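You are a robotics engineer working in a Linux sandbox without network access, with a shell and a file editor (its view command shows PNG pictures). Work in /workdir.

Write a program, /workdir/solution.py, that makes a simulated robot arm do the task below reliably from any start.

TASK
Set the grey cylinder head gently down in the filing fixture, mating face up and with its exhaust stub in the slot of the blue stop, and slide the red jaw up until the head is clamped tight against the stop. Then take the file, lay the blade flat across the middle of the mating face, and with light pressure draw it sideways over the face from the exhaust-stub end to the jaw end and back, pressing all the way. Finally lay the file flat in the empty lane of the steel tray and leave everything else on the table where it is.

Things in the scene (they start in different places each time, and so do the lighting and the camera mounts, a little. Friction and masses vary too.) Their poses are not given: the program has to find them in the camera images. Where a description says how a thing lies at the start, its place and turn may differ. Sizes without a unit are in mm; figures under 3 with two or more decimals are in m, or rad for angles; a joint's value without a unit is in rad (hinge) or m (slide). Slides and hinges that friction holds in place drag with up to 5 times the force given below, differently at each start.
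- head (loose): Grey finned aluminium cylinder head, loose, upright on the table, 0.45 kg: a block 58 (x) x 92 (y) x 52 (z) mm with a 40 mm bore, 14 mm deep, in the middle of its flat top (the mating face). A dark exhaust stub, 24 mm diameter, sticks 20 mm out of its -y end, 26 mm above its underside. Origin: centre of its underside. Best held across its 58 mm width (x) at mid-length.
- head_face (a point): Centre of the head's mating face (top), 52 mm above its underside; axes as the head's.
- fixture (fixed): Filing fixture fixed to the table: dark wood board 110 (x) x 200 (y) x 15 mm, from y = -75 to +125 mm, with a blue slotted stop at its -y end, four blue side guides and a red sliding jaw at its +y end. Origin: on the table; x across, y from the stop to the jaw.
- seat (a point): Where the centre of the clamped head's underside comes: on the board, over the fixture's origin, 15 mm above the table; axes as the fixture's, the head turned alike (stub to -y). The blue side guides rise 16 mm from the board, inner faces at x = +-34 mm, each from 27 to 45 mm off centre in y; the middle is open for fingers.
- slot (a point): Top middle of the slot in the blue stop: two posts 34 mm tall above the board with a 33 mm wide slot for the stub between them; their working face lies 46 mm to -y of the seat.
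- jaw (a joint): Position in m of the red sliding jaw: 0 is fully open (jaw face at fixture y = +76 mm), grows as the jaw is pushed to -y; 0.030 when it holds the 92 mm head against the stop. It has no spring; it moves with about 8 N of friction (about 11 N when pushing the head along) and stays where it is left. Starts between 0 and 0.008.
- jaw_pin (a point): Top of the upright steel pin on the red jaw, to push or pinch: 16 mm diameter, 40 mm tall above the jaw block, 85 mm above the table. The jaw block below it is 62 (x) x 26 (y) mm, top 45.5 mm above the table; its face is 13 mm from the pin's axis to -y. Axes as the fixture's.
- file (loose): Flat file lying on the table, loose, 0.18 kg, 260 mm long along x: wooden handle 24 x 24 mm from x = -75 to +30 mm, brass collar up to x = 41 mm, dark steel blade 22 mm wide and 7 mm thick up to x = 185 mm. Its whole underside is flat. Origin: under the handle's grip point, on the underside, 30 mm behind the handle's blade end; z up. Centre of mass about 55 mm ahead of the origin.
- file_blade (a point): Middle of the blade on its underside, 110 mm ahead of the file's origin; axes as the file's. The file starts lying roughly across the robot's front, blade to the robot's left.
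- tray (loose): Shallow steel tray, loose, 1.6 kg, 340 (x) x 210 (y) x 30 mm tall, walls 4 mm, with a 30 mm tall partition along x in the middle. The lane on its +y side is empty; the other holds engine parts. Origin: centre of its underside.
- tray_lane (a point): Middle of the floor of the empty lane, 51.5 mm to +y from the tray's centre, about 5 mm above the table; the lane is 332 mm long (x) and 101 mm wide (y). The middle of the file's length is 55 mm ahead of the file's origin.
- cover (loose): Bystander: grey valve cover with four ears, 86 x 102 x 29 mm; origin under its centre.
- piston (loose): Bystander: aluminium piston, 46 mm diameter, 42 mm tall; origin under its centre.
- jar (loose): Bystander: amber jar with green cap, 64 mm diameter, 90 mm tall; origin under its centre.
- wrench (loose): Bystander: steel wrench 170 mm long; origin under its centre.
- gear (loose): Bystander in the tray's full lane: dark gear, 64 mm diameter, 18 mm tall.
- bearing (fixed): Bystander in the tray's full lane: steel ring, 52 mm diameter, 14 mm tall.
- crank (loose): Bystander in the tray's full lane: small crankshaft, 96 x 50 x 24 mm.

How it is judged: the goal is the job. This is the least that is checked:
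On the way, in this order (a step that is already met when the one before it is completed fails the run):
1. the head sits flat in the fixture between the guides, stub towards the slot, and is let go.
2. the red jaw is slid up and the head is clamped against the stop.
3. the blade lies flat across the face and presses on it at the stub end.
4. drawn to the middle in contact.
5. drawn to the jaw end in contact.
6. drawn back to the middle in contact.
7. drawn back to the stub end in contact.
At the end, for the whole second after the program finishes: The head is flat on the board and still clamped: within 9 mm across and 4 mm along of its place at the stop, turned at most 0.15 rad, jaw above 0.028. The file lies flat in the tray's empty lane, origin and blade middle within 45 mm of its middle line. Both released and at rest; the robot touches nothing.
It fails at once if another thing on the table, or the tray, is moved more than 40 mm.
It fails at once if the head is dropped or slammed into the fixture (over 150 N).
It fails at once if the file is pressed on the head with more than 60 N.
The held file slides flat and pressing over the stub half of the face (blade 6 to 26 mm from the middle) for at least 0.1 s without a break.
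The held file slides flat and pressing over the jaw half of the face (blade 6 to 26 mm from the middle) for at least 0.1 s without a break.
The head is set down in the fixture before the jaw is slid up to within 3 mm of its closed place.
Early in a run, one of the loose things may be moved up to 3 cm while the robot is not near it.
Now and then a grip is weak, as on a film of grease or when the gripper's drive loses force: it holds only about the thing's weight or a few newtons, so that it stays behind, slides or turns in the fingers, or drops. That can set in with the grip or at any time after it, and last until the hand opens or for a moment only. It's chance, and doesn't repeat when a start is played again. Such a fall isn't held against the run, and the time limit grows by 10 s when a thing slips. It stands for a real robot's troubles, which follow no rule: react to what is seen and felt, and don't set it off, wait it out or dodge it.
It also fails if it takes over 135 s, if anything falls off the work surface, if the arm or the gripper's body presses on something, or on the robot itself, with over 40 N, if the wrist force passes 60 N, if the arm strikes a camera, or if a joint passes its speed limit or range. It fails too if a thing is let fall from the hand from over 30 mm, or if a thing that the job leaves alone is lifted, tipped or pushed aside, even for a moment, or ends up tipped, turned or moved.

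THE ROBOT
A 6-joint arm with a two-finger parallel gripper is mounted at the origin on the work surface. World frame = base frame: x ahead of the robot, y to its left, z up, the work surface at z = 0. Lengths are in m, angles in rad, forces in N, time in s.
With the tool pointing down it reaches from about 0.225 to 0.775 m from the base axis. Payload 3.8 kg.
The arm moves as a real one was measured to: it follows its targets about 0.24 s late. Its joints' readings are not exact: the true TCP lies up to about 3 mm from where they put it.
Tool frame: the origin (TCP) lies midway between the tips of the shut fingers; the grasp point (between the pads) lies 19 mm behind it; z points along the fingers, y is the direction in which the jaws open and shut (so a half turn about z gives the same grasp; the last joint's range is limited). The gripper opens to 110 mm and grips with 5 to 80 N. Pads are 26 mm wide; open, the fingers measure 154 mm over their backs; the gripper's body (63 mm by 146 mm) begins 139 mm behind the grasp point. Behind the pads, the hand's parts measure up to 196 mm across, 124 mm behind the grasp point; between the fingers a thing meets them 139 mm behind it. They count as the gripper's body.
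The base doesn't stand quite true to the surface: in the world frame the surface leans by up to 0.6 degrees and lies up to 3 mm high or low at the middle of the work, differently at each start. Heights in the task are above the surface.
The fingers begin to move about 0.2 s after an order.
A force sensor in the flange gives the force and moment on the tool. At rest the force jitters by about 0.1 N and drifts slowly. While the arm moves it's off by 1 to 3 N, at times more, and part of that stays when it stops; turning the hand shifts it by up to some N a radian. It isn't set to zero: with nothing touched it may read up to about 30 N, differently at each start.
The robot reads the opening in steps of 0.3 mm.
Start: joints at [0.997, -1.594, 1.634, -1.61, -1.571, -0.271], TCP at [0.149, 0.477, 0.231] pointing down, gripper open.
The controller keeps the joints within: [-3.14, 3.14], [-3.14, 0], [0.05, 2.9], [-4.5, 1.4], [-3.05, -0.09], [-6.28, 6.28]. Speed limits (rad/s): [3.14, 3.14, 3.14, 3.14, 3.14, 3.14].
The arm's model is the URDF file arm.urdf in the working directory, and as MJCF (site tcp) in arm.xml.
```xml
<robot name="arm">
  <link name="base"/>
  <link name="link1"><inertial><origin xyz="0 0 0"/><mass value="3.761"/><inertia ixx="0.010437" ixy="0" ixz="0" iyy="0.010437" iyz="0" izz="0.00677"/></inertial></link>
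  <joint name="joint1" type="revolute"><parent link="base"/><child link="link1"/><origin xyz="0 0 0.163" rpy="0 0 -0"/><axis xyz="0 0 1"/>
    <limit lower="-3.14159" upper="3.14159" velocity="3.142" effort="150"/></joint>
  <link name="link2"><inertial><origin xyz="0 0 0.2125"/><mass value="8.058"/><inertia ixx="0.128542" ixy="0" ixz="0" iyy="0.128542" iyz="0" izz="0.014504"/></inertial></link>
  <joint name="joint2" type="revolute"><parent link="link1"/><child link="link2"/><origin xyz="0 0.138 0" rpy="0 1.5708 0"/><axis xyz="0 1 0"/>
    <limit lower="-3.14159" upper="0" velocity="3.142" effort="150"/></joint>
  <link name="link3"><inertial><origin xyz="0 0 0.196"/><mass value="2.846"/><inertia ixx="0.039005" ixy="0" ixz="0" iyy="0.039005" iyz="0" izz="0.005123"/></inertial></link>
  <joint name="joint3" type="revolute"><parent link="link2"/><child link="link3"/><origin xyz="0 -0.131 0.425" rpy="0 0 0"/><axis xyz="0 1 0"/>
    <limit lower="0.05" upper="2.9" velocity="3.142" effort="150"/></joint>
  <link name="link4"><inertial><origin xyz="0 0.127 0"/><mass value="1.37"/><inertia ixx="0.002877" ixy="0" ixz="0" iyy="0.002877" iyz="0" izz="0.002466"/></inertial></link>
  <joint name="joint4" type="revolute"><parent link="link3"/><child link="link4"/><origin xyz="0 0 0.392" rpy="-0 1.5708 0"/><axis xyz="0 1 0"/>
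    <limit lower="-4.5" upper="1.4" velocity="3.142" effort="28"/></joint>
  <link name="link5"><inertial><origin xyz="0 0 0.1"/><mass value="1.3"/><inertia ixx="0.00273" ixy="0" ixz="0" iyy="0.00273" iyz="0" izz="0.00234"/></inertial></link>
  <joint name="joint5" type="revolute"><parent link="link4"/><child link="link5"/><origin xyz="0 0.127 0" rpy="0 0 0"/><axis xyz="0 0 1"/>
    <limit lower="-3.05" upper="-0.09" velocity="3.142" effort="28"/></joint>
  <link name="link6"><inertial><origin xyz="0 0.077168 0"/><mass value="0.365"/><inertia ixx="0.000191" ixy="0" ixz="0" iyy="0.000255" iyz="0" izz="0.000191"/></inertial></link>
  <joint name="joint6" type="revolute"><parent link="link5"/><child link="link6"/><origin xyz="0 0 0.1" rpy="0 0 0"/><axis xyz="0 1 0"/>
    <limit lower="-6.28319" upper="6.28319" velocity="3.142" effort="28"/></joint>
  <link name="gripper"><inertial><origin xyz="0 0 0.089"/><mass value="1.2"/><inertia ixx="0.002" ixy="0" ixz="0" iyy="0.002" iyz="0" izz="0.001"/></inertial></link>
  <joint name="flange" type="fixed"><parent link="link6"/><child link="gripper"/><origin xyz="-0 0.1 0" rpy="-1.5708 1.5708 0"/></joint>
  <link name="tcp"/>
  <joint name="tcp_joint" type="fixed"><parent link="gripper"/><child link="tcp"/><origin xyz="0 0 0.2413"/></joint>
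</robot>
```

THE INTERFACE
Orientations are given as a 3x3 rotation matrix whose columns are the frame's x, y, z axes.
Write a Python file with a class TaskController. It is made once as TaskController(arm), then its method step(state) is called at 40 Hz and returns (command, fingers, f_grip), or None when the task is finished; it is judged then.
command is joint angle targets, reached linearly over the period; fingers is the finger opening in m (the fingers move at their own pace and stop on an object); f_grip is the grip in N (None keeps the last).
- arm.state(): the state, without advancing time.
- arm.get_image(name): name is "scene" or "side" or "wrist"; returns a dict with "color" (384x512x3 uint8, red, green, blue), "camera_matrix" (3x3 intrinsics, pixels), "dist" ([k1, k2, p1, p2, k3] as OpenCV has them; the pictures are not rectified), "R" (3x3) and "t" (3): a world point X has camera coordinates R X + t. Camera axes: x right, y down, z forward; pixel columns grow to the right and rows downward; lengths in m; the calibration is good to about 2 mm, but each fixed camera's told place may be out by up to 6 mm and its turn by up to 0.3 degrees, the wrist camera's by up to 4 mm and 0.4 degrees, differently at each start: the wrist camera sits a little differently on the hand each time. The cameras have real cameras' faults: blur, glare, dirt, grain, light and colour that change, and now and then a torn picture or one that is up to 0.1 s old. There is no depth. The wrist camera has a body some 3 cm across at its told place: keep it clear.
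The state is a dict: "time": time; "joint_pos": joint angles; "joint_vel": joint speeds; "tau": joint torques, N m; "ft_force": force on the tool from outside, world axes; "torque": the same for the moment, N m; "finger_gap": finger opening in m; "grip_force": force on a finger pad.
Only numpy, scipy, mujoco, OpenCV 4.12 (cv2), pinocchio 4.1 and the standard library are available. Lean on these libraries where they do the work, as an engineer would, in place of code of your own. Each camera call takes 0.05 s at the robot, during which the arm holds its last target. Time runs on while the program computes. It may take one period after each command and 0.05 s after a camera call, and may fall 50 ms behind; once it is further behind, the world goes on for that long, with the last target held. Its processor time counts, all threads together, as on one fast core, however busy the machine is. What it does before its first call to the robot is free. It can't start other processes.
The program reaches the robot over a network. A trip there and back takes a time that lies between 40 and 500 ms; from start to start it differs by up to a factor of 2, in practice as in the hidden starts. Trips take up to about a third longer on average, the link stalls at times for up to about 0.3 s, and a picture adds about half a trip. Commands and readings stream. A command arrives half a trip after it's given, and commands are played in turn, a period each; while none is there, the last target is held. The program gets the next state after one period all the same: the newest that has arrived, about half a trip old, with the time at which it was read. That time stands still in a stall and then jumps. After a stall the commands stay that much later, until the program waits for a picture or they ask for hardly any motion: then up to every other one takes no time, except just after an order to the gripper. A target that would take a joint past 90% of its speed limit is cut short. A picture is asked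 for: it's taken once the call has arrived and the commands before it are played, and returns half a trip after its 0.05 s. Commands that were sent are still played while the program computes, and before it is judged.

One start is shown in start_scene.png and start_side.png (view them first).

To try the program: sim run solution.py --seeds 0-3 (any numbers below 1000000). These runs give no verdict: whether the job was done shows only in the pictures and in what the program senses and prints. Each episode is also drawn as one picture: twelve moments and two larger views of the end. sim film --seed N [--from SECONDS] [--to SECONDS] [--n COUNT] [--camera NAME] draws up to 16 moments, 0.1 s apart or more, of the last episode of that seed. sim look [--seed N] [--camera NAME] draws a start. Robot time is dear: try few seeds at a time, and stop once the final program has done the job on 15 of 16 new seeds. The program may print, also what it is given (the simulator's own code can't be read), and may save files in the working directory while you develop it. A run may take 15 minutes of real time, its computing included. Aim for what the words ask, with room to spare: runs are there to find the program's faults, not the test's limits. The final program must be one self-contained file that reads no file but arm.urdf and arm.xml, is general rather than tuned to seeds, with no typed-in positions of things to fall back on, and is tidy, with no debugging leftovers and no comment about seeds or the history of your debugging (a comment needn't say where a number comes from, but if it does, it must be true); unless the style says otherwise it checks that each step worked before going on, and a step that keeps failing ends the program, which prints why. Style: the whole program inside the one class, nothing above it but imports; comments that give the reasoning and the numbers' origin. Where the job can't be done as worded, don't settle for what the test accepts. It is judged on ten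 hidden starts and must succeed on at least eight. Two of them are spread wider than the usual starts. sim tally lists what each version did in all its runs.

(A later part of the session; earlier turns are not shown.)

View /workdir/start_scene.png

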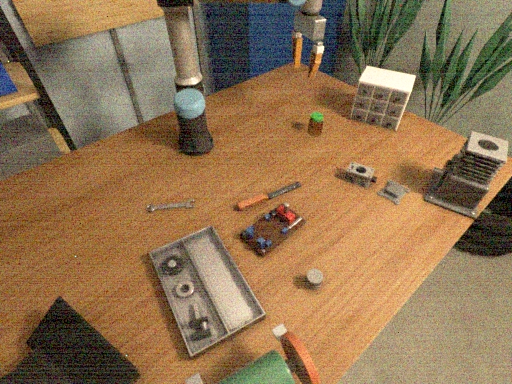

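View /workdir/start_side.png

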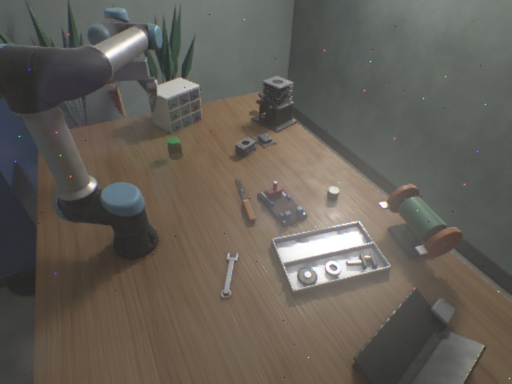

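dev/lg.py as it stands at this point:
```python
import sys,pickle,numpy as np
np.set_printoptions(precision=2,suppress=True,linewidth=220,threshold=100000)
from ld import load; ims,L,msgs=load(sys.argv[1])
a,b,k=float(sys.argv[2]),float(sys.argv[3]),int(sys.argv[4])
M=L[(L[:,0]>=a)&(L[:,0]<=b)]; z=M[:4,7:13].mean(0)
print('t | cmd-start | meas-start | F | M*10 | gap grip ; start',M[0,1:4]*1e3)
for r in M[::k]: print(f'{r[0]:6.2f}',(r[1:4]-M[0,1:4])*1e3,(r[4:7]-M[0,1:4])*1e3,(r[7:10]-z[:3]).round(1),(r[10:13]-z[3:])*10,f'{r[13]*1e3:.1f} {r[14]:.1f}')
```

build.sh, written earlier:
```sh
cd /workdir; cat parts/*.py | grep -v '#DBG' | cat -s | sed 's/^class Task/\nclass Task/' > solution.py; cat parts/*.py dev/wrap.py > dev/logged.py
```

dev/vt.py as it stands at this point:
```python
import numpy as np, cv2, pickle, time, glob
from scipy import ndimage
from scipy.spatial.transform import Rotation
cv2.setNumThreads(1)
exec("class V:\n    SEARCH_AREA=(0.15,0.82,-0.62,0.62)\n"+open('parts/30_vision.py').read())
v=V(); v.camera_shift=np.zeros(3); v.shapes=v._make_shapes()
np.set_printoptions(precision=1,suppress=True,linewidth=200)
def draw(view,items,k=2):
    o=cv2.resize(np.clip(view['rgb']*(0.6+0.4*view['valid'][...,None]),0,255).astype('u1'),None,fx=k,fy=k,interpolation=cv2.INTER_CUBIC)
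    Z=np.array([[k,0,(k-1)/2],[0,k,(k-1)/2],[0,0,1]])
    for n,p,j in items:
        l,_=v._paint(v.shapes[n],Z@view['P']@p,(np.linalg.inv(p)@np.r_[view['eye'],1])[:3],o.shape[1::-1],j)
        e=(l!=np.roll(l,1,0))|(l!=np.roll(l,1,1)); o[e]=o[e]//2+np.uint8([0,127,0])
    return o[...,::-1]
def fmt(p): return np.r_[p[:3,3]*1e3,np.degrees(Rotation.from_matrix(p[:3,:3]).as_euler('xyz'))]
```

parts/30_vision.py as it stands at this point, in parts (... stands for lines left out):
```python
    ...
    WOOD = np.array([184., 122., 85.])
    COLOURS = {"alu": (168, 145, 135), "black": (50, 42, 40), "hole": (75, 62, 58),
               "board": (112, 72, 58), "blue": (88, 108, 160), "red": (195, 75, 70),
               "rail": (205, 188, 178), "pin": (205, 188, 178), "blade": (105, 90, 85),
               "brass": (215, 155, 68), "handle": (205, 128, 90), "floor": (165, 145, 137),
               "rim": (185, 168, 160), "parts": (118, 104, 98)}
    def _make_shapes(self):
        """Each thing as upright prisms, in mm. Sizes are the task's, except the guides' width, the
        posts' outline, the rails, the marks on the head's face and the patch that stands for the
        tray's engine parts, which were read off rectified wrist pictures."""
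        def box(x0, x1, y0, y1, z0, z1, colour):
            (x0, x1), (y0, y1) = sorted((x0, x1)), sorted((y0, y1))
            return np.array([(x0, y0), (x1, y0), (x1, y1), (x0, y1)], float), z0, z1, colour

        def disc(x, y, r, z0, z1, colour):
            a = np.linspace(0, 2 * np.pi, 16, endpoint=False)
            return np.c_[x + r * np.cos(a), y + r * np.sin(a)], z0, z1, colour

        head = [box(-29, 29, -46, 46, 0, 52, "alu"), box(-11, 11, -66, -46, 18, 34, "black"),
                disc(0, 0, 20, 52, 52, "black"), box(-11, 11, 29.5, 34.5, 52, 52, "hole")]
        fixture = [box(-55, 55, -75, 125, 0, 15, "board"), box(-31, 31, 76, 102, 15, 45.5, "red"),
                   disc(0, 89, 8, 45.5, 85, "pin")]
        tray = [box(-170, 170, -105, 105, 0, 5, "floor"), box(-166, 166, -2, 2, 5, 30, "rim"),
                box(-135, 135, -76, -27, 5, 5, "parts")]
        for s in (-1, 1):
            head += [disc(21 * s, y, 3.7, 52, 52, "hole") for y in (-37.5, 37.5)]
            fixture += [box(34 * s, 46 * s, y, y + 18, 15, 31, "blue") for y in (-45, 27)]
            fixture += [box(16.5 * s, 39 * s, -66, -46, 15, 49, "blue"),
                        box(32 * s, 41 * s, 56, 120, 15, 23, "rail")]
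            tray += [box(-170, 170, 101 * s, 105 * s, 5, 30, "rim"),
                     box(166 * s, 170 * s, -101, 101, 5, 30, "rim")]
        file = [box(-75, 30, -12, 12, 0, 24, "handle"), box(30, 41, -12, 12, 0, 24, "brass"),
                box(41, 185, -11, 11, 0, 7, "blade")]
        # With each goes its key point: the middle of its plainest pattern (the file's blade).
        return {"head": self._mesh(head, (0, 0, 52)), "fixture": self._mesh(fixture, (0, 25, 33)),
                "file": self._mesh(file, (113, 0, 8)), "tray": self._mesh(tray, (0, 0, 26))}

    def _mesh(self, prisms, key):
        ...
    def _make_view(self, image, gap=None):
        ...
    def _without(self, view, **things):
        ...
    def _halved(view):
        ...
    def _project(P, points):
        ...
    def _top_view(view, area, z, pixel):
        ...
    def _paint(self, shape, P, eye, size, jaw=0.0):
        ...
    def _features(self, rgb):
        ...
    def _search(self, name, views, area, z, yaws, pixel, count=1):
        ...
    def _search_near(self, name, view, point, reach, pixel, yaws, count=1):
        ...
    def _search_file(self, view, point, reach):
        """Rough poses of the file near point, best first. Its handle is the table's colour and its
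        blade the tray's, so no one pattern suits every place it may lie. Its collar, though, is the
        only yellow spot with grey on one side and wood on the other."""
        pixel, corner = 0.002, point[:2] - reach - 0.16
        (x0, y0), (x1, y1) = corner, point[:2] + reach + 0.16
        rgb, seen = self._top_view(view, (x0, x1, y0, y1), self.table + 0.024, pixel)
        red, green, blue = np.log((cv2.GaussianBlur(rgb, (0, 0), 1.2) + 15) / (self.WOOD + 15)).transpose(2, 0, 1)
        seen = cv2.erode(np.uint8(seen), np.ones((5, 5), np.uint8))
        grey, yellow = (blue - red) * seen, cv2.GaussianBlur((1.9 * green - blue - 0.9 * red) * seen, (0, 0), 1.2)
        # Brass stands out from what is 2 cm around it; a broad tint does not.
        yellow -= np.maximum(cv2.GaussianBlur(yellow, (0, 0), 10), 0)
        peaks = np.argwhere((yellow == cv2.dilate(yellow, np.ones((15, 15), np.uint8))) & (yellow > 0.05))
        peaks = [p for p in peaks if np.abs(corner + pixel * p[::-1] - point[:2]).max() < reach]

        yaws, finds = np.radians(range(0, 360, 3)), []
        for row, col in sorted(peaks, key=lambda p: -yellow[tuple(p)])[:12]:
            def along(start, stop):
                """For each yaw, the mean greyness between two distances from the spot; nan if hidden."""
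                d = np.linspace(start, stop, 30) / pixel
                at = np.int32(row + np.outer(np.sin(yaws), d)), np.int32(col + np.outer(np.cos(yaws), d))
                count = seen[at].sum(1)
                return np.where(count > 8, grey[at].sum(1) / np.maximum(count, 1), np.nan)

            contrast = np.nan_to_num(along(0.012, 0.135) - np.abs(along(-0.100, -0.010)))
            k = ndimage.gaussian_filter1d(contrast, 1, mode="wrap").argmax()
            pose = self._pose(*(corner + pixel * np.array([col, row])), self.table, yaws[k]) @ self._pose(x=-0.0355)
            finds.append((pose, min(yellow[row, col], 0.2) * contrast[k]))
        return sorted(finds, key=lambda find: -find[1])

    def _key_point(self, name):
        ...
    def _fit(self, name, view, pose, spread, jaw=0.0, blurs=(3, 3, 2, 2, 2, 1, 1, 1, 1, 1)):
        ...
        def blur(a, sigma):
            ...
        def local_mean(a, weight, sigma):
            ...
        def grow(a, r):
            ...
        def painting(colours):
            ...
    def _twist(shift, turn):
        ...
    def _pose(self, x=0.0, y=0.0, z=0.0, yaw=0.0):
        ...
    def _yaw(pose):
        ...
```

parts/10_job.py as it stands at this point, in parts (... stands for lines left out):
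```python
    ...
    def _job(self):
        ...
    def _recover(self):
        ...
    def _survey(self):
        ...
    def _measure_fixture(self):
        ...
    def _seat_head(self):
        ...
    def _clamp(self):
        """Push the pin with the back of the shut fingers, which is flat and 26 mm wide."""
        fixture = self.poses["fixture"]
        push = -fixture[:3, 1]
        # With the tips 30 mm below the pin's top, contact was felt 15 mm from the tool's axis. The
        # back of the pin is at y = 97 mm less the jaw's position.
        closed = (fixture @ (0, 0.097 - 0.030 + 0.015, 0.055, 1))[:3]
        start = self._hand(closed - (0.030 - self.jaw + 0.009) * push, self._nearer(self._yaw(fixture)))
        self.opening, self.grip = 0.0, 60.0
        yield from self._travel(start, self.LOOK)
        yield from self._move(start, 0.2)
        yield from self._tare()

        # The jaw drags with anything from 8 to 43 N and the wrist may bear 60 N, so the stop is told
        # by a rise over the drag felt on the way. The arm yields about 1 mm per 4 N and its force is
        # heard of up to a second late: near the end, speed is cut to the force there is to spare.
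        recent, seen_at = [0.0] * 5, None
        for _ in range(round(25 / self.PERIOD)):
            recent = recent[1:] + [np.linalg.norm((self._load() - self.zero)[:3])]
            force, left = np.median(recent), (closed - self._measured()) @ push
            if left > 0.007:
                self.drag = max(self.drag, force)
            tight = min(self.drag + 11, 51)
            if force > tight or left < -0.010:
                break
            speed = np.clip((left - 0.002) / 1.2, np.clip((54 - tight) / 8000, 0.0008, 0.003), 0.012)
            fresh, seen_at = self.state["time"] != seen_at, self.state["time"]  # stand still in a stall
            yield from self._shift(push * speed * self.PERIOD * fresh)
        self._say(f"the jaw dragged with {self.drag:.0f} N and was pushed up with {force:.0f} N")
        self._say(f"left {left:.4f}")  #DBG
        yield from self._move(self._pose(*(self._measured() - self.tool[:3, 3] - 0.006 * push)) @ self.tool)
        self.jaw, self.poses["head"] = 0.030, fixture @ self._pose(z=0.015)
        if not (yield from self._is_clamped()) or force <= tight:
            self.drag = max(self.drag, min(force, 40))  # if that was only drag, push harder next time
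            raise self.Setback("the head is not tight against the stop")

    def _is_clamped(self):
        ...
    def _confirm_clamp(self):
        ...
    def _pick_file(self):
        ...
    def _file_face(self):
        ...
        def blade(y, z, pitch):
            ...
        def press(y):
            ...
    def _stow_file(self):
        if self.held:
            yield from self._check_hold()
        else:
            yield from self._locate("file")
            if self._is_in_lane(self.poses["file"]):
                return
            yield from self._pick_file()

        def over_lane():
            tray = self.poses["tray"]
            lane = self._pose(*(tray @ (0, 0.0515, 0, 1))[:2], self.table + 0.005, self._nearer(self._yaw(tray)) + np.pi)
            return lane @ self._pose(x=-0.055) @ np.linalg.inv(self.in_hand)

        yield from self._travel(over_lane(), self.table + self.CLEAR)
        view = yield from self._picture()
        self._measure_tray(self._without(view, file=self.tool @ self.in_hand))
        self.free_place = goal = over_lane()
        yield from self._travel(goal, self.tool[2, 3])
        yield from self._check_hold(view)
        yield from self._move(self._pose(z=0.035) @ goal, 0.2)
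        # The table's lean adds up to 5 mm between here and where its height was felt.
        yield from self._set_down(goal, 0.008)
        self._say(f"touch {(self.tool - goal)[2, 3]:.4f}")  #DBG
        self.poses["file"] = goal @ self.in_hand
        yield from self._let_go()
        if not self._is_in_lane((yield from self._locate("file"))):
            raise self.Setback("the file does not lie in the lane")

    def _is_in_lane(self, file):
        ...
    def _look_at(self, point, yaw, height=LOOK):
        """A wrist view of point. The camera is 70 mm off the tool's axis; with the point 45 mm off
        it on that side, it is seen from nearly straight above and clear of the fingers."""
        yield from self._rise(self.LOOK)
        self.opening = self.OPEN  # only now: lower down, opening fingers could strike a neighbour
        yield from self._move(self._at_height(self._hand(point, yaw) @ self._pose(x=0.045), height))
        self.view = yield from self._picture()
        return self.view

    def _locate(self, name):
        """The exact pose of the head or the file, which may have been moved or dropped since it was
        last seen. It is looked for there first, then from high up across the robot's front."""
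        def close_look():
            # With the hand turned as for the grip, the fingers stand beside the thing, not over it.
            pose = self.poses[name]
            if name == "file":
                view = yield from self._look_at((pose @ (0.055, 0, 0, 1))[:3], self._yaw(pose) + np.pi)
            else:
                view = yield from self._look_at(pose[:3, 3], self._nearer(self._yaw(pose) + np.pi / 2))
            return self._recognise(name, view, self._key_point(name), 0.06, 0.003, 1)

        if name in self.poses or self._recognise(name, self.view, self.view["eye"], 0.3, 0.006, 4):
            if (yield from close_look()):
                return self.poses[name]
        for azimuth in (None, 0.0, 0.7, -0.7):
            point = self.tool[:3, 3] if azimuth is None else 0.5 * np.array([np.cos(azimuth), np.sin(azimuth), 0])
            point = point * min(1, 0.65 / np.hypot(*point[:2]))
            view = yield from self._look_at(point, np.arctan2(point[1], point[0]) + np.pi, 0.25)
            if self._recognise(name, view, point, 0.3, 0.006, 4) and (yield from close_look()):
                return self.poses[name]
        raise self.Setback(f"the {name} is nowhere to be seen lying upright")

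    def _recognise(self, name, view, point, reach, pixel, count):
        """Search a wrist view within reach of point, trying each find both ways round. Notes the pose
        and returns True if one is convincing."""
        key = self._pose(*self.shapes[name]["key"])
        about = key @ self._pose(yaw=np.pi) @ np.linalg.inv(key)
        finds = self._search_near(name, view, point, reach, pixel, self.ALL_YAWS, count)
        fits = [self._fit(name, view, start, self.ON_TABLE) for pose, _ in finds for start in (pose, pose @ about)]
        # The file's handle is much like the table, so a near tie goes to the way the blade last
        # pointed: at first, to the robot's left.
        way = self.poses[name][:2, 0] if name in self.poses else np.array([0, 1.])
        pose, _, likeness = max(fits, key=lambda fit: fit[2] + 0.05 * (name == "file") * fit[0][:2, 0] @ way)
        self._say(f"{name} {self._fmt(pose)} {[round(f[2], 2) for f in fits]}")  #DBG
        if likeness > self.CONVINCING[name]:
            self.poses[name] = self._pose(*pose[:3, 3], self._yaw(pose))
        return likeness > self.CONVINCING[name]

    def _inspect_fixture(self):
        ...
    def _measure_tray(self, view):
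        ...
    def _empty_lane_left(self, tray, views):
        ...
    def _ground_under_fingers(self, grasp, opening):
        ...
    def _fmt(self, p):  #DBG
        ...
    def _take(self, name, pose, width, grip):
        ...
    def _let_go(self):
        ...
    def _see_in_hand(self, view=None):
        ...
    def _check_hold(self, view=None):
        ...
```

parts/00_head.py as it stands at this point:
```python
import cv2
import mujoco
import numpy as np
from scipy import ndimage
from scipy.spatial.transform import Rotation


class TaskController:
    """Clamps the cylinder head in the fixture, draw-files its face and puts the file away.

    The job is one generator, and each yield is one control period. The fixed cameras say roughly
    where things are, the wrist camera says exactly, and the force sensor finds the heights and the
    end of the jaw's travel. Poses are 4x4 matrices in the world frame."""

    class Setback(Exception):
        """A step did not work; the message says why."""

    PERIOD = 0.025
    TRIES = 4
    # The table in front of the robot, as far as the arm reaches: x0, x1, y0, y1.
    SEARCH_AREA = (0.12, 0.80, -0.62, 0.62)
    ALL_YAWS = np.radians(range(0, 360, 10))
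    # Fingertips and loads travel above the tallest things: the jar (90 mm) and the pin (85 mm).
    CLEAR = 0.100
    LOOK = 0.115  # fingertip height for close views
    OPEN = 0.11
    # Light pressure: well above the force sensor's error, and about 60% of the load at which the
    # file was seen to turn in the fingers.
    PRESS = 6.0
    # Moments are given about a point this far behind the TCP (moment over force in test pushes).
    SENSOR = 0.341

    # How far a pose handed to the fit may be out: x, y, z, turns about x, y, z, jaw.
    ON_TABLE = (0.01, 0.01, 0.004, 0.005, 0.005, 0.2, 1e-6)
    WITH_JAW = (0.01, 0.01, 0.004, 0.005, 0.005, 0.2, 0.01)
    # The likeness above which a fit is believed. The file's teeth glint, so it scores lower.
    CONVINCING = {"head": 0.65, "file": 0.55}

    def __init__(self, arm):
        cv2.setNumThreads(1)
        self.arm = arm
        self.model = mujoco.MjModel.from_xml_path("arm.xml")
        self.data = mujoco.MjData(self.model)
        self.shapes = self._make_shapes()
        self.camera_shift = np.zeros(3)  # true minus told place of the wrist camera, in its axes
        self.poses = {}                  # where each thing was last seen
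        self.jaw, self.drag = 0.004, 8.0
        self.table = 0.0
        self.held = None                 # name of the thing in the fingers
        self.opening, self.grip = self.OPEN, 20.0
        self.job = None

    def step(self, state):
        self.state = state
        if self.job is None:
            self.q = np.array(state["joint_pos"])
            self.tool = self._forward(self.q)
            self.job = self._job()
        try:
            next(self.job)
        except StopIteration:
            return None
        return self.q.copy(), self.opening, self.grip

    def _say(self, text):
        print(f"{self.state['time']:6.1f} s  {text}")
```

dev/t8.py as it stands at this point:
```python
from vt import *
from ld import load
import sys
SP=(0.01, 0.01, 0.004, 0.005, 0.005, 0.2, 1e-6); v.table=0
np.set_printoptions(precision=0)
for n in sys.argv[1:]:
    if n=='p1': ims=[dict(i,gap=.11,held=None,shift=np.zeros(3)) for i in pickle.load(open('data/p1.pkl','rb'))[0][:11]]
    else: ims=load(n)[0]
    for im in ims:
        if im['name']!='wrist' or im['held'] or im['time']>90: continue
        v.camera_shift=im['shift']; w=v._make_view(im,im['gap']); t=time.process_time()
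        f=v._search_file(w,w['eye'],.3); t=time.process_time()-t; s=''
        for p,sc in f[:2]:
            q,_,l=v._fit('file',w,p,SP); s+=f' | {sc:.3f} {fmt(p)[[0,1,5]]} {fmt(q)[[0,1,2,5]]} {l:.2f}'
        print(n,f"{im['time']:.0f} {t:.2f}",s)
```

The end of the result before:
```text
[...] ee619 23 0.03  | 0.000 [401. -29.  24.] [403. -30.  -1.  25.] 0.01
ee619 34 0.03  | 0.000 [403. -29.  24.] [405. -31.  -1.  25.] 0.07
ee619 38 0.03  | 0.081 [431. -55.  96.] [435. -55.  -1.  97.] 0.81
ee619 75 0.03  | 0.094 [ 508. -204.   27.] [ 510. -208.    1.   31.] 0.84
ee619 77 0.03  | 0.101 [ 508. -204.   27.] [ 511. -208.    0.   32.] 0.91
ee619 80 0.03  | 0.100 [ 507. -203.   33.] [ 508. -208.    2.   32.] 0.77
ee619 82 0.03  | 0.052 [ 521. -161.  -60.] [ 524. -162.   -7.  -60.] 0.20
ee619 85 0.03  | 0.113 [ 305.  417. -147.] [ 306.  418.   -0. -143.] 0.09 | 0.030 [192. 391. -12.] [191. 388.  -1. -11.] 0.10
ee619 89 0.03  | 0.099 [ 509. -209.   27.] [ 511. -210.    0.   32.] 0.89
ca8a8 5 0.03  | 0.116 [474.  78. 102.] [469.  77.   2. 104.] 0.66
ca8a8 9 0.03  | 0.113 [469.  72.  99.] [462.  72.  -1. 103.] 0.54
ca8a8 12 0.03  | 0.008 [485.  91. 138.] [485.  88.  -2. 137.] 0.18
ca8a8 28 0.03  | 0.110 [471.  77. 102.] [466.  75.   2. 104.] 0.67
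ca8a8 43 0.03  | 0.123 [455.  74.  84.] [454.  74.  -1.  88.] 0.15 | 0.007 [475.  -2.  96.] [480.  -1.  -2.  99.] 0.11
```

```bash
cd /workdir; python - <<'E'
s=open('parts/30_vision.py').read()
s=s.replace('''        grey, yellow = (blue - red) * seen, cv2''','''        grey = np.minimum(blue - red, 0.5) * seen  # the fixture's blue must not outdo the blade
        yellow = cv2''')
a=s.index("            contrast = np.nan_to_num"); b=s.index("        return sorted(finds")
s=s[:a]+'''            # The blade is grey all along; its far end may be out of sight.
            blade = np.minimum(along(0.012, 0.05), np.fmin(along(0.012, 0.09), along(0.09, 0.135)))
            contrast = ndimage.gaussian_filter1d(np.nan_to_num(blade - np.abs(along(-0.1, -0.01))), 1, mode="wrap")
            for k in np.flatnonzero((contrast == ndimage.maximum_filter1d(contrast, 9, mode="wrap")) & (contrast > 0.1)):
                pose = self._pose(*(corner + pixel * np.array([col, row])), self.table, yaws[k]) @ self._pose(x=-0.0355)
                finds.append((pose, min(yellow[row, col], 0.2) * contrast[k]))
'''+s[b:]
s=s.replace("return sorted(finds, key=lambda find: -find[1])","return [pose for pose, _ in sorted(finds, key=lambda find: -find[1])[:4]]")
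s=s.replace(''''fixture": self._mesh(fixture, (0, 25, 33)),''',''''fixture": self._mesh(fixture, (0, 25, 33)),''').replace("self._mesh(file, (113, 0, 8))","self._mesh(file, (35.5, 0, 24))").replace("(the file's blade)","(the file's collar)")
open('parts/30_vision.py','w').write(s)
s=open('parts/10_job.py').read()
a=s.index('    def _recognise('); b=s.index('        self._say(f"{name} {self._fmt(pose)} {[round')
s=s[:a]+'''    def _recognise(self, name, view, point, reach):
        """Search a wrist view within reach of point. Notes the pose and returns True if one of the
        finds fits convincingly."""
        if name == "file":
            starts = self._search_file(view, point, reach)
        else:  # only the stub and a small slot tell the head's ends apart, so both ways are fitted
            finds = self._search_near(name, view, point, reach, 0.004, self.ALL_YAWS, 3 if reach > 0.1 else 1)
            starts = [pose @ self._pose(yaw=yaw) for pose, _ in finds for yaw in (0, np.pi)]
        fits = [self._fit(name, view, start, self.ON_TABLE) for start in starts]
        pose, _, likeness = max(fits, key=lambda fit: fit[2], default=(np.eye(4), 0, 0))
'''+s[b:]
s=s.replace("self._key_point(name), 0.06, 0.003, 1)","self._key_point(name), 0.06)").replace("view, point, 0.3, 0.006, 4)","view, point, 0.3)")
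s=s.replace('''        if name in self.poses or self._recognise(name, self.view, self.view["eye"], 0.3, 0.006, 4):
            if (yield from close_look()):
                return self.poses[name]
''','''        if name in self.poses and (yield from close_look()):
            return self.poses[name]
''')
s=s.replace('''        self.view = yield from self._picture()
        return self.view
''','''        view = yield from self._picture()
        if "file" not in self.poses:  # every view is a chance to notice it
            self._recognise("file", view, view["eye"], 0.3)
        return view
''')
open('parts/10_job.py','w').write(s)
s=open('parts/00_head.py').read()
s=s.replace('"file": 0.55','"file": 0.42')
open('parts/00_head.py','w').write(s)
E
sed -i 's/for p,sc in f\[:2\]/for p in f/; s/{sc:.3f} {fmt(p)\[\[0,1,5\]\]} //' dev/t8.py; python dev/t8.py p1 5faa3 0db6b ee619 ca8a8; python dev/lg.py ca8a8 31 40.5 8
```

```text
p1 3 0.09  | [550. -51.  -1.  79.] 0.88
p1 5 0.03  | [554. -52.   2.  79.] 0.87
p1 8 0.03  | [ 583. -615.   -1.  -78.] 0.00 | [ 539. -632.   -1.  -84.] -0.07 | [ 527. -636.   -0.  -62.] -0.04 | [ 487. -622.   -1.  -14.] -0.00
p1 10 0.03  | [551. -50.   2.  78.] 0.80
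p1 13 0.03  | [552. -47.  -4.  78.] 0.85
p1 15 0.03  | [552. -50.   2.  79.] 0.84
p1 17 0.03  | [553. -48.   3.  79.] 0.81
p1 19 0.03 
p1 22 0.03 
p1 24 0.03 
p1 26 0.03 
5faa3 4 0.03 
5faa3 8 0.03  | [424. -76.   3.  63.] 0.77 | [408. -63.  -3.  35.] 0.17
5faa3 10 0.03 
5faa3 25 0.03  | [426. -79.   4.  64.] 0.75 | [411. -67.  -1.  34.] 0.20
5faa3 37 0.03  | [426. -79.   4.  64.] 0.74 | [410. -66.  -2.  34.] 0.21
5faa3 41 0.03  | [422. -84.  -1.  65.] 0.82 | [402. -59.  -2.   7.] 0.31
5faa3 77 0.03  | [ 575. -294.    1.    8.] 0.78 | [ 612. -258.   -2. -102.] 0.35 | [ 853. -474.    3.   93.] -0.03 | [ 760. -450.   -0.    5.] 0.24
0db6b 5 0.03  | [458.  39.   3.  85.] 0.51
0db6b 9 0.03  | [955.  63.  -0.  17.] -0.03
0db6b 12 0.03  | [447.  44.   1.  89.] 0.65 | [ 322.  392.    0. -166.] -0.06
0db6b 28 0.03  | [ 952. -229.   -2.   12.] -0.01 | [956.  20.  -1. -18.] -0.01 | [957.   3.  -0. -23.] 0.00 | [ 958. -190.   -1.   32.] 0.01
0db6b 40 0.03  | [457.  40.   3.  85.] 0.52
0db6b 45 0.03  | [450.  42.  -3.  87.] 0.82
0db6b 55 0.03  | [450.  41.  -3.  87.] 0.84
0db6b 65 0.03  | [450.  41.  -3.  87.] 0.84
0db6b 75 0.03  | [450.  41.  -3.  87.] 0.84
ee619 4 0.03 
ee619 7 0.03 
ee619 10 0.03  | [ 297.  402.    2. -163.] 0.08
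ee619 23 0.03 
ee619 34 0.03 
ee619 38 0.03  | [435. -55.  -1.  97.] 0.81
ee619 75 0.03  | [ 510. -208.    1.   31.] 0.84 | [ 520. -163.   -3.  -59.] 0.32
ee619 77 0.03  | [ 511. -208.    0.   32.] 0.91 | [ 523. -165.    1.  -60.] 0.38
ee619 80 0.03  | [ 509. -207.    3.   32.] 0.76 | [ 504. -173.   -1.  -28.] 0.28
ee619 82 0.03  | [ 511. -210.   -4.   32.] 0.77 | [ 526. -162.   -7.  -62.] 0.21
ee619 85 0.03  | [ 305.  419.   -0. -141.] 0.09
ee619 89 0.03  | [ 511. -210.    0.   32.] 0.89 | [ 522. -168.    1.  -59.] 0.37
ca8a8 5 0.03  | [469.  77.   2. 104.] 0.66
ca8a8 9 0.03  | [462.  72.  -1. 103.] 0.54
ca8a8 12 0.03 
ca8a8 28 0.03  | [466.  75.   2. 104.] 0.67
ca8a8 43 0.03  | [454.  74.  -1.  88.] 0.15
t | cmd-start | meas-start | F | M*10 | gap grip ; start [681.54 108.27 115.  ]
 31.02 [0. 0. 0.] [ -5.41 -52.3    0.  ] [ 0.6 -0.2  0.3] [-0.06  0.14 -0.59] 0.5 0.0
 31.22 [ 1.22 11.64  0.  ] [ -4.05 -39.14   0.  ] [ 0.7 -2.2 -1.3] [-0.55 -0.39  1.27] 0.5 0.0
 31.41 [ 2.19 20.86  0.  ] [ -2.68 -26.34   0.01] [ 3.4  0.1 -1.4] [-0.04 -1.74  1.95] 0.5 0.0
 31.58 [ 2.87 27.37  0.  ] [ -1.39 -13.96   0.02] [ 2.9 -0.6 -1.7] [ 0.24 -2.42  1.98] 0.5 0.0
 31.77 [ 3.27 31.22  0.  ] [-0.06 -1.16  0.01] [ 4.7 -0.5 -1.3] [ 1.29 -2.85  0.93] 0.5 0.0
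 31.89 [ 3.44 32.83  0.  ] [0.67 5.88 0.  ] [ 4.8  0.8 -0.1] [ 1.68 -2.82  0.07] 0.5 0.0
 32.19 [ 3.47 33.09  0.  ] [ 2.16 20.42 -0.01] [ 5.9  3.5 -1.4] [ 2.8  -2.69 -2.27] 0.5 0.0
 32.40 [  3.47  33.09 -14.17] [ 2.85 27.07 -0.  ] [ 5.2  3.9 -1.1] [ 3.33 -2.45 -3.37] 0.5 0.0
 32.58 [  3.47  33.09 -50.82] [ 3.22 30.62  0.  ] [ 5.2  4.2 -0.3] [ 3.25 -2.18 -4.02] 0.5 0.0
 32.81 [  3.47  33.09 -61.15] [ 3.41 32.54 -0.01] [ 5.4  4.4 -0.7] [ 3.41 -2.16 -4.41] 0.5 0.0
 32.99 [  3.47  33.09 -61.15] [ 3.64 32.98 -4.11] [5.1 4.9 0.6] [ 3.58 -2.06 -4.48] 0.5 0.0
 33.20 [  3.47  33.09 -61.15] [  3.88  33.06 -29.17] [ 5.4  3.6 -0.8] [ 3.32 -2.25 -4.43] 0.5 0.0
 33.41 [  3.47  33.09 -61.15] [  3.46  33.07 -53.08] [ 4.3  4.  -0.6] [ 3.45 -2.2  -4.41] 0.5 0.0
 33.57 [  3.47  33.09 -61.15] [  3.45  33.08 -58.88] [ 4.7  4.3 -0.8] [ 3.32 -2.14 -4.43] 0.5 0.0
 33.81 [  3.47  33.09 -61.15] [  3.46  33.08 -60.86] [ 4.8  4.1 -0.3] [ 3.21 -2.24 -4.41] 0.5 0.0
 33.94 [  3.37  32.19 -61.15] [  3.47  33.08 -61.04] [5.3 4.4 0.1] [ 3.28 -2.3  -4.36] 0.5 0.0
 34.20 [  3.19  30.4  -61.15] [  3.47  33.09 -61.14] [5.4 4.8 0. ] [ 3.35 -2.28 -4.35] 0.5 0.0
 34.41 [  2.94  28.01 -61.15] [  3.47  33.08 -61.16] [5.4 4.5 0. ] [ 3.37 -2.34 -4.36] 0.5 0.0
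 34.58 [  2.72  25.93 -61.15] [  3.44  32.79 -61.16] [ 5.3  4.6 -0.4] [ 3.49 -2.41 -4.36] 0.5 0.0
 34.81 [  2.5   23.84 -61.15] [  3.29  31.48 -61.15] [ 5.3  4.5 -0.6] [ 3.6  -2.15 -4.36] 0.5 0.0
 34.92 [  2.31  22.05 -61.15] [  3.18  30.31 -61.15] [ 5.3  4.3 -0.5] [ 3.33 -2.3  -4.38] 0.5 0.0
 35.22 [  2.06  19.66 -61.15] [  2.89  27.79 -61.12] [ 6.   8.7 -0.9] [16.7  -4.17 -4.51] 0.5 2.0
 35.42 [  1.81  17.27 -61.15] [  2.73  26.83 -61.04] [ 7.  16.8 -0.4] [40.38 -8.59 -4.77] 0.5 5.5
 35.60 [  1.56  14.89 -61.15] [  2.53  25.12 -61.02] [ 7.1 16.6 -1. ] [40.43 -9.7  -4.55] 0.5 5.4
 35.76 [  1.34  12.8  -61.15] [  2.36  23.38 -61.03] [ 7.5 16.6 -1.2] [ 40.46 -10.18  -4.68] 0.5 5.4
 35.98 [  1.09  10.41 -61.15] [  2.13  20.84 -61.02] [ 7.7 16.8 -0.4] [ 40.49 -10.48  -4.57] 0.5 5.5
 36.20 [  0.84   8.02 -61.15] [  1.88  18.33 -61.01] [ 8.2 16.7 -0.9] [ 40.49 -11.33  -4.44] 0.5 5.4
 36.35 [  0.62   5.94 -61.15] [  1.72  16.69 -61.  ] [ 8.  16.4 -1.1] [ 40.26 -11.21  -4.49] 0.5 5.5
 36.61 [  0.37   3.55 -61.15] [  1.43  13.67 -61.  ] [ 8.3 16.2 -0.7] [ 40.25 -11.81  -4.58] 0.5 5.4
 36.81 [  0.13   1.26 -61.15] [  1.19  11.28 -60.98] [ 8.2 16.1 -0.9] [ 40.21 -12.26  -4.64] 0.5 5.5
 37.01 [ -0.07  -0.65 -61.15] [  0.98   9.08 -60.96] [ 8.3 16.8 -0.6] [ 40.24 -12.09  -4.53] 0.5 5.5
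 37.19 [ -0.21  -2.04 -61.15] [  0.8    7.19 -60.96] [ 8.4 16.5 -0.8] [ 40.21 -12.86  -4.43] 0.5 5.5
 37.19 [ -0.21  -2.04 -61.15] [  0.8    7.19 -60.96] [ 8.4 16.5 -0.8] [ 40.21 -12.86  -4.43] 0.5 5.5
 37.59 [ -0.31  -2.91 -61.15] [  0.39   2.95 -60.95] [ 8.4 17.8 -0.6] [ 44.   -13.62  -4.57] 0.5 6.2
 37.77 [ -0.37  -3.56 -61.15] [  0.28   1.91 -60.93] [ 8.8 17.9 -0.9] [ 43.82 -14.19  -4.46] 0.5 6.1
 38.01 [ -0.44  -4.16 -61.15] [  0.15   0.59 -60.93] [ 9.1 17.7 -0.4] [ 43.72 -14.54  -4.32] 0.5 6.0
 38.21 [ -0.5   -4.75 -61.15] [  0.07  -0.25 -60.93] [ 9.4 17.4 -1.1] [ 43.76 -14.73  -4.32] 0.5 6.0
 38.41 [ -0.56  -5.35 -61.15] [ -0.02  -1.11 -60.92] [ 9.2 17.9 -0.8] [ 43.72 -14.29  -4.49] 0.5 6.1
 38.61 [ -0.62  -5.95 -61.15] [ -0.09  -1.77 -60.92] [ 9.3 17.1 -1.1] [ 43.6  -14.61  -4.53] 0.5 6.1
 38.79 [ -0.69  -6.54 -61.15] [ -0.13  -2.34 -60.92] [ 8.7 17.7 -0.7] [ 43.62 -14.59  -4.34] 0.5 6.1
 39.02 [ -0.75  -7.14 -61.15] [ -0.19  -2.92 -60.92] [ 9.5 18.2 -1. ] [ 45.91 -15.25  -4.43] 0.5 6.4
 39.17 [ -0.8   -7.66 -61.15] [ -0.22  -3.07 -60.92] [ 9.8 20.  -1.1] [ 51.42 -16.89  -4.41] 0.5 7.2
 39.30 [ -0.85  -8.11 -61.15] [ -0.25  -3.21 -60.89] [ 9.8 21.8 -0.9] [ 55.67 -16.93  -4.47] 0.5 7.8
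 39.58 [ -0.91  -8.71 -61.15] [ -0.29  -3.46 -60.88] [10.5 24.7 -0.8] [ 65.77 -19.54  -4.5 ] 0.5 9.3
 39.73 [ -0.97  -9.23 -61.15] [ -0.32  -3.63 -60.88] [11.3 27.  -1.1] [ 72.72 -21.38  -4.63] 0.5 10.3
 40.01 [ -0.08  -1.03 -60.92] [ -0.36  -3.87 -60.82] [11.1 30.  -1. ] [ 82.24 -22.67  -4.7 ] 0.5 11.7
 40.17 [  0.27   2.16 -52.63] [ -0.39  -4.01 -60.82] [12.1 32.1 -1.3] [ 88.26 -24.29  -4.72] 0.5 12.6
 40.39 [ 0.27  2.16 -8.21] [ -0.42  -4.15 -60.81] [12.6 34.  -1.1] [ 95.16 -26.23  -4.75] 0.5 13.5
```

```bash
cd /workdir; python - <<'E'
s=open('parts/10_job.py').read()
s=s.replace('''            speed = np.clip((left - 0.002) / 1.2, np.clip((54 - tight) / 8000, 0.0008, 0.003), 0.012)
''','''            if (closed - self.tool[:3, 3]) @ push + self.drag / 6500 > 0.004:
                speed = 0.012  # judged by the command, which is not late, and too small a yield
            else:
                speed = 0.003 if left > 0.004 else np.clip((54 - tight) / 8000, 0.0008, 0.003)
''')
s=s.replace('''for start in starts]
''','''for start in starts if np.hypot(*start[:2, 3]) < 0.82]
''')
open('parts/10_job.py','w').write(s)
E
sed -i 's/"file": 0.42/"file": 0.45/' parts/00_head.py; sh dev/build.sh;  sim run dev/logged.py --seeds 5-8
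```

```text
seed 5: ran (94.57 s, 1.03 s of it while the program computed)
  peaks (forces smoothed over 0.04 s; joint_speed as a share of its limit): {'wrist_N': 30.94, 'joint_speed': 0.77}
  printed:
    id ca8a8
       0.0 s  fixture 0.80
       0.0 s  tray 0.92
       0.0 s  lanes [38.1  5.2]
       0.0 s  head [0.83 0.22 0.05 0.26 0.32 0.11]
       0.0 s  done: find the things
       4.7 s  file [468.8, 76.5, 2.2, 0.0, -0.1, 103.6] [0.67]
       4.7 s  fixture [675.5, 25.5, -1.6, 0.2, -0.1, -5.9] jaw 0.0014 0.82
       9.0 s  fixture [669.7, 21.1, -0.3, -0.1, 0.0, -6.1] jaw 0.0018 0.83
       9.0 s  done: measure the fixture
      11.7 s  head [596.4, 255.7, 0.1, -0.1, -0.2, 131.7] [0.93, 0.77]
      16.8 s  in hand [-1.0, 0.7, 0.7, 0.2, -0.1, 0.1] 0.91
      21.1 s  in hand [-1.0, -0.1, -0.1, 0.1, 0.1, 0.0] 0.78
      28.2 s  head in fixture [0.6, 4.7, 14.5, -0.1, -0.0, -0.4] 0.83 fixture [-0.0, 0.4, -0.5, 0.0, -0.1, 0.3] jaw 0.0023 0.83
      28.2 s  done: seat the head
      40.3 s  the jaw dragged with 13 N and was pushed up with 24 N
      40.3 s  left -0.0004
      43.2 s  head in fixture [0.8, -1.7, 12.7, -0.1, -0.0, -0.5] 0.86 fixture [-0.3, 0.7, 1.5, 0.1, -0.0, 0.3] jaw 0.0318 0.82
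      43.2 s  done: clamp the head
      45.6 s  file [460.8, 73.3, -5.4, 0.0, 0.1, 103.2] [0.45]
      53.9 s  in hand [0.2, 0.0, -1.5, 0.0, 1.8, -0.3] 0.51
      58.1 s  in hand [0.2, 0.0, -0.9, -0.0, 1.1, -0.0] 0.73
      62.4 s  touch -0.0006
      66.9 s  flat: pitch 0.017 z -0.0014 ahead 0.002 F 5.1
      74.9 s  drawn there and back with 3.9 to 7.9 N
      75.1 s  done: file the face
      75.9 s  in hand [0.2, -0.0, -0.8, -0.0, 1.0, -0.1] 0.73
      79.1 s  tray [540.0, -280.0, 0.0, 0.0, 0.0, 10.0] [537.5, -281.1, -9.1, 0.2, -0.0, 8.1] 0.38
      80.2 s  in hand [0.5, 0.7, -0.6, -0.0, 1.0, -0.1] 0.79
      87.1 s  touch -0.0034
      89.5 s  file [476.0, -238.4, -1.9, 0.0, -0.0, 9.5] [0.88, 0.25]
      89.5 s  ends [[-0.13, 0.049, -0.003], [0.13, 0.056, -0.003]]
      89.5 s  done: put the file away
      92.1 s  head in fixture [0.8, -1.9, 12.6, -0.1, -0.1, -0.5] 0.86 fixture [-0.3, 0.9, 1.5, 0.1, -0.0, 0.2] jaw 0.0319 0.82
      92.1 s  done: leave the head clamped
seed 6: ran (95.46 s, 1.33 s of it while the program computed)
  peaks (forces smoothed over 0.04 s; joint_speed as a share of its limit): {'wrist_N': 25.22, 'joint_speed': 0.77}
  printed:
    id fbf91
       0.0 s  fixture 0.69
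       0.0 s  tray 0.86
       0.0 s  lanes [76.8  7.5]
       0.0 s  head [0.84 0.17 0.28 0.05 0.26 0.06]
       0.0 s  done: find the things
       4.2 s  file [413.0, -130.9, 0.9, 0.1, -0.0, 71.9] [0.61]
       4.2 s  fixture [680.3, -45.9, 2.8, 0.0, 0.1, -3.5] jaw 0.0076 0.84
       7.9 s  fixture [676.9, -43.8, 2.7, 0.0, -0.1, -3.8] jaw 0.0079 0.80
       7.9 s  done: measure the fixture
      10.4 s  head [460.0, 336.3, 5.0, -0.0, -0.0, -172.6] [0.82, 0.73]
      14.8 s  in hand [-0.2, -6.4, -8.7, -9.3, -0.0, 0.1] 0.32
      14.8 s  in hand [-0.2, -6.4, -8.7, -9.3, -0.0, 0.1] 0.33
      14.8 s  try 1 to seat the head failed: the head has slipped 11 mm and 0.16 rad in the fingers
      19.9 s  head [460.9, 336.3, 5.7, -0.0, -0.0, -172.5] [0.86, 0.75]
      24.3 s  in hand [0.1, -0.4, 0.1, -0.6, 0.0, 0.0] 0.83
      29.2 s  in hand [-0.1, 0.4, -0.1, 0.4, -0.0, 0.2] 0.77
      34.7 s  head in fixture [0.8, 5.3, 16.2, -0.0, -0.1, 0.0] 0.93 fixture [-0.2, 0.4, 0.7, -0.0, 0.1, 0.0] jaw 0.0080 0.83
      34.7 s  done: seat the head
      46.1 s  the jaw dragged with 13 N and was pushed up with 24 N
      46.1 s  left -0.0099
      48.7 s  head in fixture [-0.1, -0.8, 15.9, -0.0, 0.2, 0.2] 0.90 fixture [0.0, 0.1, 0.9, 0.0, -0.1, -0.2] jaw 0.0303 0.82
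      48.7 s  done: clamp the head
      52.4 s  file [414.0, -133.4, 2.2, 0.0, -0.0, 73.1] [0.74]
      59.7 s  in hand [0.9, -1.2, -0.7, 0.0, 0.8, -0.4] 0.67
      63.1 s  in hand [-0.5, 0.9, -1.2, -0.0, 1.5, -0.6] 0.54
      66.7 s  touch -0.0013
      72.2 s  flat: pitch 0.030 z -0.0026 ahead -0.013 F 4.7
      80.2 s  drawn there and back with 4.5 to 6.0 N
      80.4 s  done: file the face
      81.0 s  in hand [-0.3, 1.1, -1.1, -0.0, 1.5, -0.6] 0.53
      83.4 s  tray [630.0, -270.0, 0.0, 0.0, 0.0, 10.0] [625.2, -268.8, 2.1, 0.1, 0.1, 4.6] 0.36
      84.2 s  in hand [-1.1, 0.3, 0.3, -0.0, -3.1, -0.1] 0.63
      89.2 s  touch -0.0014
      91.2 s  file [566.8, -221.6, 5.4, 0.0, -0.0, 4.7] [0.56, 0.67, 0.13]
      91.2 s  ends [[-0.129, 0.052, 0.003], [0.131, 0.052, 0.003]]
      91.2 s  done: put the file away
      93.5 s  head in fixture [0.7, -0.5, 15.3, -0.2, 0.1, 0.0] 0.92 fixture [-0.2, 0.6, 1.8, 0.0, 0.1, -0.0] jaw 0.0302 0.83
      93.5 s  done: leave the head clamped
seed 7: ran (115.03 s, 1.32 s of it while the program computed)
  peaks (forces smoothed over 0.04 s; joint_speed as a share of its limit): {'wrist_N': 27.15, 'joint_speed': 0.77}
  printed:
    id 9fec7
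       0.0 s  fixture 0.81
       0.0 s  tray 0.92
       0.0 s  lanes [32.9  3. ]
       0.0 s  head [0.83 0.32 0.24 0.3  0.15 0.08]
       0.0 s  done: find the things
       4.6 s  file [0.0, 0.0, 0.0, 0.0, 0.0, 0.0] []
       4.6 s  fixture [594.5, -57.7, 1.3, 0.1, -0.3, -7.0] jaw 0.0024 0.87
       8.6 s  file [490.4, -102.4, 2.0, 0.1, -0.0, 89.7] [0.84, 0.19]
       8.6 s  fixture [594.3, -55.8, 3.2, -0.1, -0.2, -7.2] jaw 0.0030 0.84
       8.6 s  done: measure the fixture
      11.2 s  head [560.4, 171.8, 4.4, 0.0, 0.1, -36.0] [0.94, 0.75]
      16.0 s  in hand [0.8, 3.4, -3.6, 7.0, 0.0, -0.1] 0.21
      16.0 s  in hand [0.8, 3.4, -3.9, 6.9, 0.0, -0.1] 0.21
      16.0 s  try 1 to seat the head failed: the head is not seen where it was gripped
      21.7 s  head [561.4, 171.5, 4.6, 0.0, 0.0, -35.9] [0.95, 0.76]
      26.5 s  in hand [0.4, 0.0, -0.2, 1.0, -0.0, 0.1] 0.87
      30.2 s  in hand [0.5, -0.0, 0.3, 0.7, 0.0, 0.2] 0.84
      36.7 s  head in fixture [0.5, 5.6, 15.6, 0.2, 0.3, -0.5] 0.89 fixture [0.2, 0.1, 1.0, -0.2, -0.1, 0.0] jaw 0.0029 0.84
      36.7 s  done: seat the head
      48.1 s  the jaw dragged with 12 N and was pushed up with 24 N
      48.1 s  left -0.0054
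      50.8 s  head in fixture [0.5, -0.9, 15.2, 0.0, 0.3, 0.1] 0.92 fixture [0.3, 0.1, 0.9, -0.1, -0.1, -0.1] jaw 0.0305 0.84
      50.8 s  done: clamp the head
      54.9 s  file [489.9, -104.6, 2.3, 0.0, -0.0, 89.6] [0.85]
      63.8 s  in hand [1.9, 2.9, -1.0, 0.0, 1.7, -0.3] 0.62
      65.0 s  try 1 to file the face failed: the file slipped out of the fingers
      66.1 s  file [478.6, -104.1, 1.7, 0.0, 0.0, 89.8] [0.8]
      74.7 s  in hand [-0.2, -0.1, -0.9, -0.0, -0.3, -1.0] 0.81
      78.5 s  in hand [1.8, 1.0, -2.4, -0.0, 0.7, -1.4] 0.57
      82.6 s  touch -0.0008
      88.6 s  flat: pitch 0.027 z -0.0022 ahead -0.009 F 4.7
      96.6 s  drawn there and back with 4.3 to 6.3 N
      97.0 s  done: file the face
      97.6 s  in hand [1.7, 1.0, -2.2, -0.0, 0.8, -1.4] 0.57
     100.8 s  tray [510.0, -440.0, 0.0, 0.0, 0.0, 10.0] [512.8, -444.0, -1.9, 0.0, 0.0, 11.8] 0.59
     101.8 s  in hand [1.1, -0.3, -0.1, -0.0, -1.5, -0.5] 0.59
     107.9 s  touch -0.0029
     110.2 s  file [450.3, -404.4, 2.5, 0.0, -0.0, 9.5] [0.62, 0.2]
     110.2 s  ends [[-0.128, 0.054, 0.001], [0.132, 0.044, 0.001]]
     110.2 s  done: put the file away
     112.9 s  head in fixture [0.3, -0.5, 15.7, -0.1, 0.5, 0.3] 0.94 fixture [0.0, 0.5, -0.1, 0.1, -0.2, 0.1] jaw 0.0303 0.87
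     112.9 s  done: leave the head clamped
seed 8: ran (86.83 s, 1.27 s of it while the program computed)
  peaks (forces smoothed over 0.04 s; joint_speed as a share of its limit): {'wrist_N': 28.82, 'joint_speed': 0.78}
  printed:
    id c9370
       0.0 s  fixture 0.70
       0.0 s  tray 0.92
       0.0 s  lanes [47.3  1.5]
       0.0 s  head [ 0.69  0.29  0.16  0.16 -0.05  0.27]
       0.0 s  done: find the things
       4.1 s  file [0.0, 0.0, 0.0, 0.0, 0.0, 0.0] []
       4.1 s  fixture [625.4, 86.2, -0.5, 0.2, -0.2, 5.7] jaw 0.0068 0.87
       7.8 s  file [0.0, 0.0, 0.0, 0.0, 0.0, 0.0] []
       7.8 s  fixture [623.4, 88.7, 0.6, -0.2, -0.1, 5.3] jaw 0.0074 0.84
       7.8 s  done: measure the fixture
      10.0 s  file [0.0, 0.0, 0.0, 0.0, 0.0, 0.0] []
      10.0 s  head [536.6, 363.0, 0.4, -0.1, -0.0, -111.3] [0.96, 0.79]
      14.4 s  in hand [-1.1, -0.8, 0.0, 0.1, -0.1, 0.1] 0.80
      18.6 s  in hand [-1.5, -1.1, 0.1, -0.4, -0.1, 0.1] 0.94
      24.5 s  file [0.0, 0.0, 0.0, 0.0, 0.0, 0.0] []
      24.5 s  head in fixture [0.3, 4.9, 17.7, -0.3, 0.2, 0.0] 0.93 fixture [-0.3, 0.3, -1.4, 0.2, -0.2, 0.1] jaw 0.0068 0.88
      24.5 s  done: seat the head
      32.9 s  the jaw dragged with 13 N and was pushed up with 24 N
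      32.9 s  left -0.0004
      35.5 s  file [0.0, 0.0, 0.0, 0.0, 0.0, 0.0] []
      35.5 s  head in fixture [0.6, -0.4, 17.1, -0.0, 0.2, 0.2] 0.91 fixture [0.2, 0.3, -0.3, -0.0, 0.1, -0.2] jaw 0.0302 0.85
      35.5 s  done: clamp the head
      40.0 s  file [0.0, 0.0, 0.0, 0.0, 0.0, 0.0] []
      40.0 s  file [0.0, 0.0, 0.0, 0.0, 0.0, 0.0] []
      42.0 s  file [474.5, -172.5, -0.9, 0.0, 0.0, 75.1] [0.86]
      42.0 s  file [474.5, -172.6, -0.9, 0.0, 0.0, 75.1] [0.86]
      44.5 s  file [476.0, -172.7, -1.3, 0.0, 0.0, 74.9] [0.82]
      51.8 s  in hand [0.9, 0.5, -0.9, 0.0, 1.0, -0.3] 0.72
      55.2 s  in hand [1.0, 0.1, -1.2, -0.0, 0.7, -0.1] 0.52
      58.5 s  touch 0.0003
      62.6 s  flat: pitch 0.003 z -0.0017 ahead -0.016 F 6.3
      70.6 s  drawn there and back with 5.5 to 7.4 N
      70.9 s  done: file the face
      71.4 s  in hand [-0.6, 0.1, -1.0, -0.0, -0.3, 0.0] 0.49
      74.5 s  tray [540.0, -450.0, 0.0, 0.0, 0.0, 0.0] [532.1, -443.7, -1.4, -0.0, 0.1, -1.2] 0.46
      75.2 s  in hand [-0.4, 1.4, -0.1, -0.0, 0.8, -0.2] 0.50
      79.9 s  touch -0.0002
      81.9 s  file [479.3, -390.4, 0.0, 0.0, 0.1, 0.2] [0.55, 0.48, 0.18]
      81.9 s  ends [[-0.129, 0.05, -0.001], [0.131, 0.057, -0.001]]
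      81.9 s  done: put the file away
      84.8 s  head in fixture [0.5, -0.4, 17.0, -0.1, 0.4, 0.2] 0.91 fixture [0.1, 0.3, -0.0, -0.0, 0.1, -0.2] jaw 0.0304 0.85
      84.8 s  done: leave the head clamped
seed 5 drawn, picture: /workdir/pics/film_30_5.png
seed 6 drawn, picture: /workdir/pics/film_30_6.png
seed 7 drawn, picture: /workdir/pics/film_30_7.png
seed 8 drawn, picture: /workdir/pics/film_30_8.png
4 run
```

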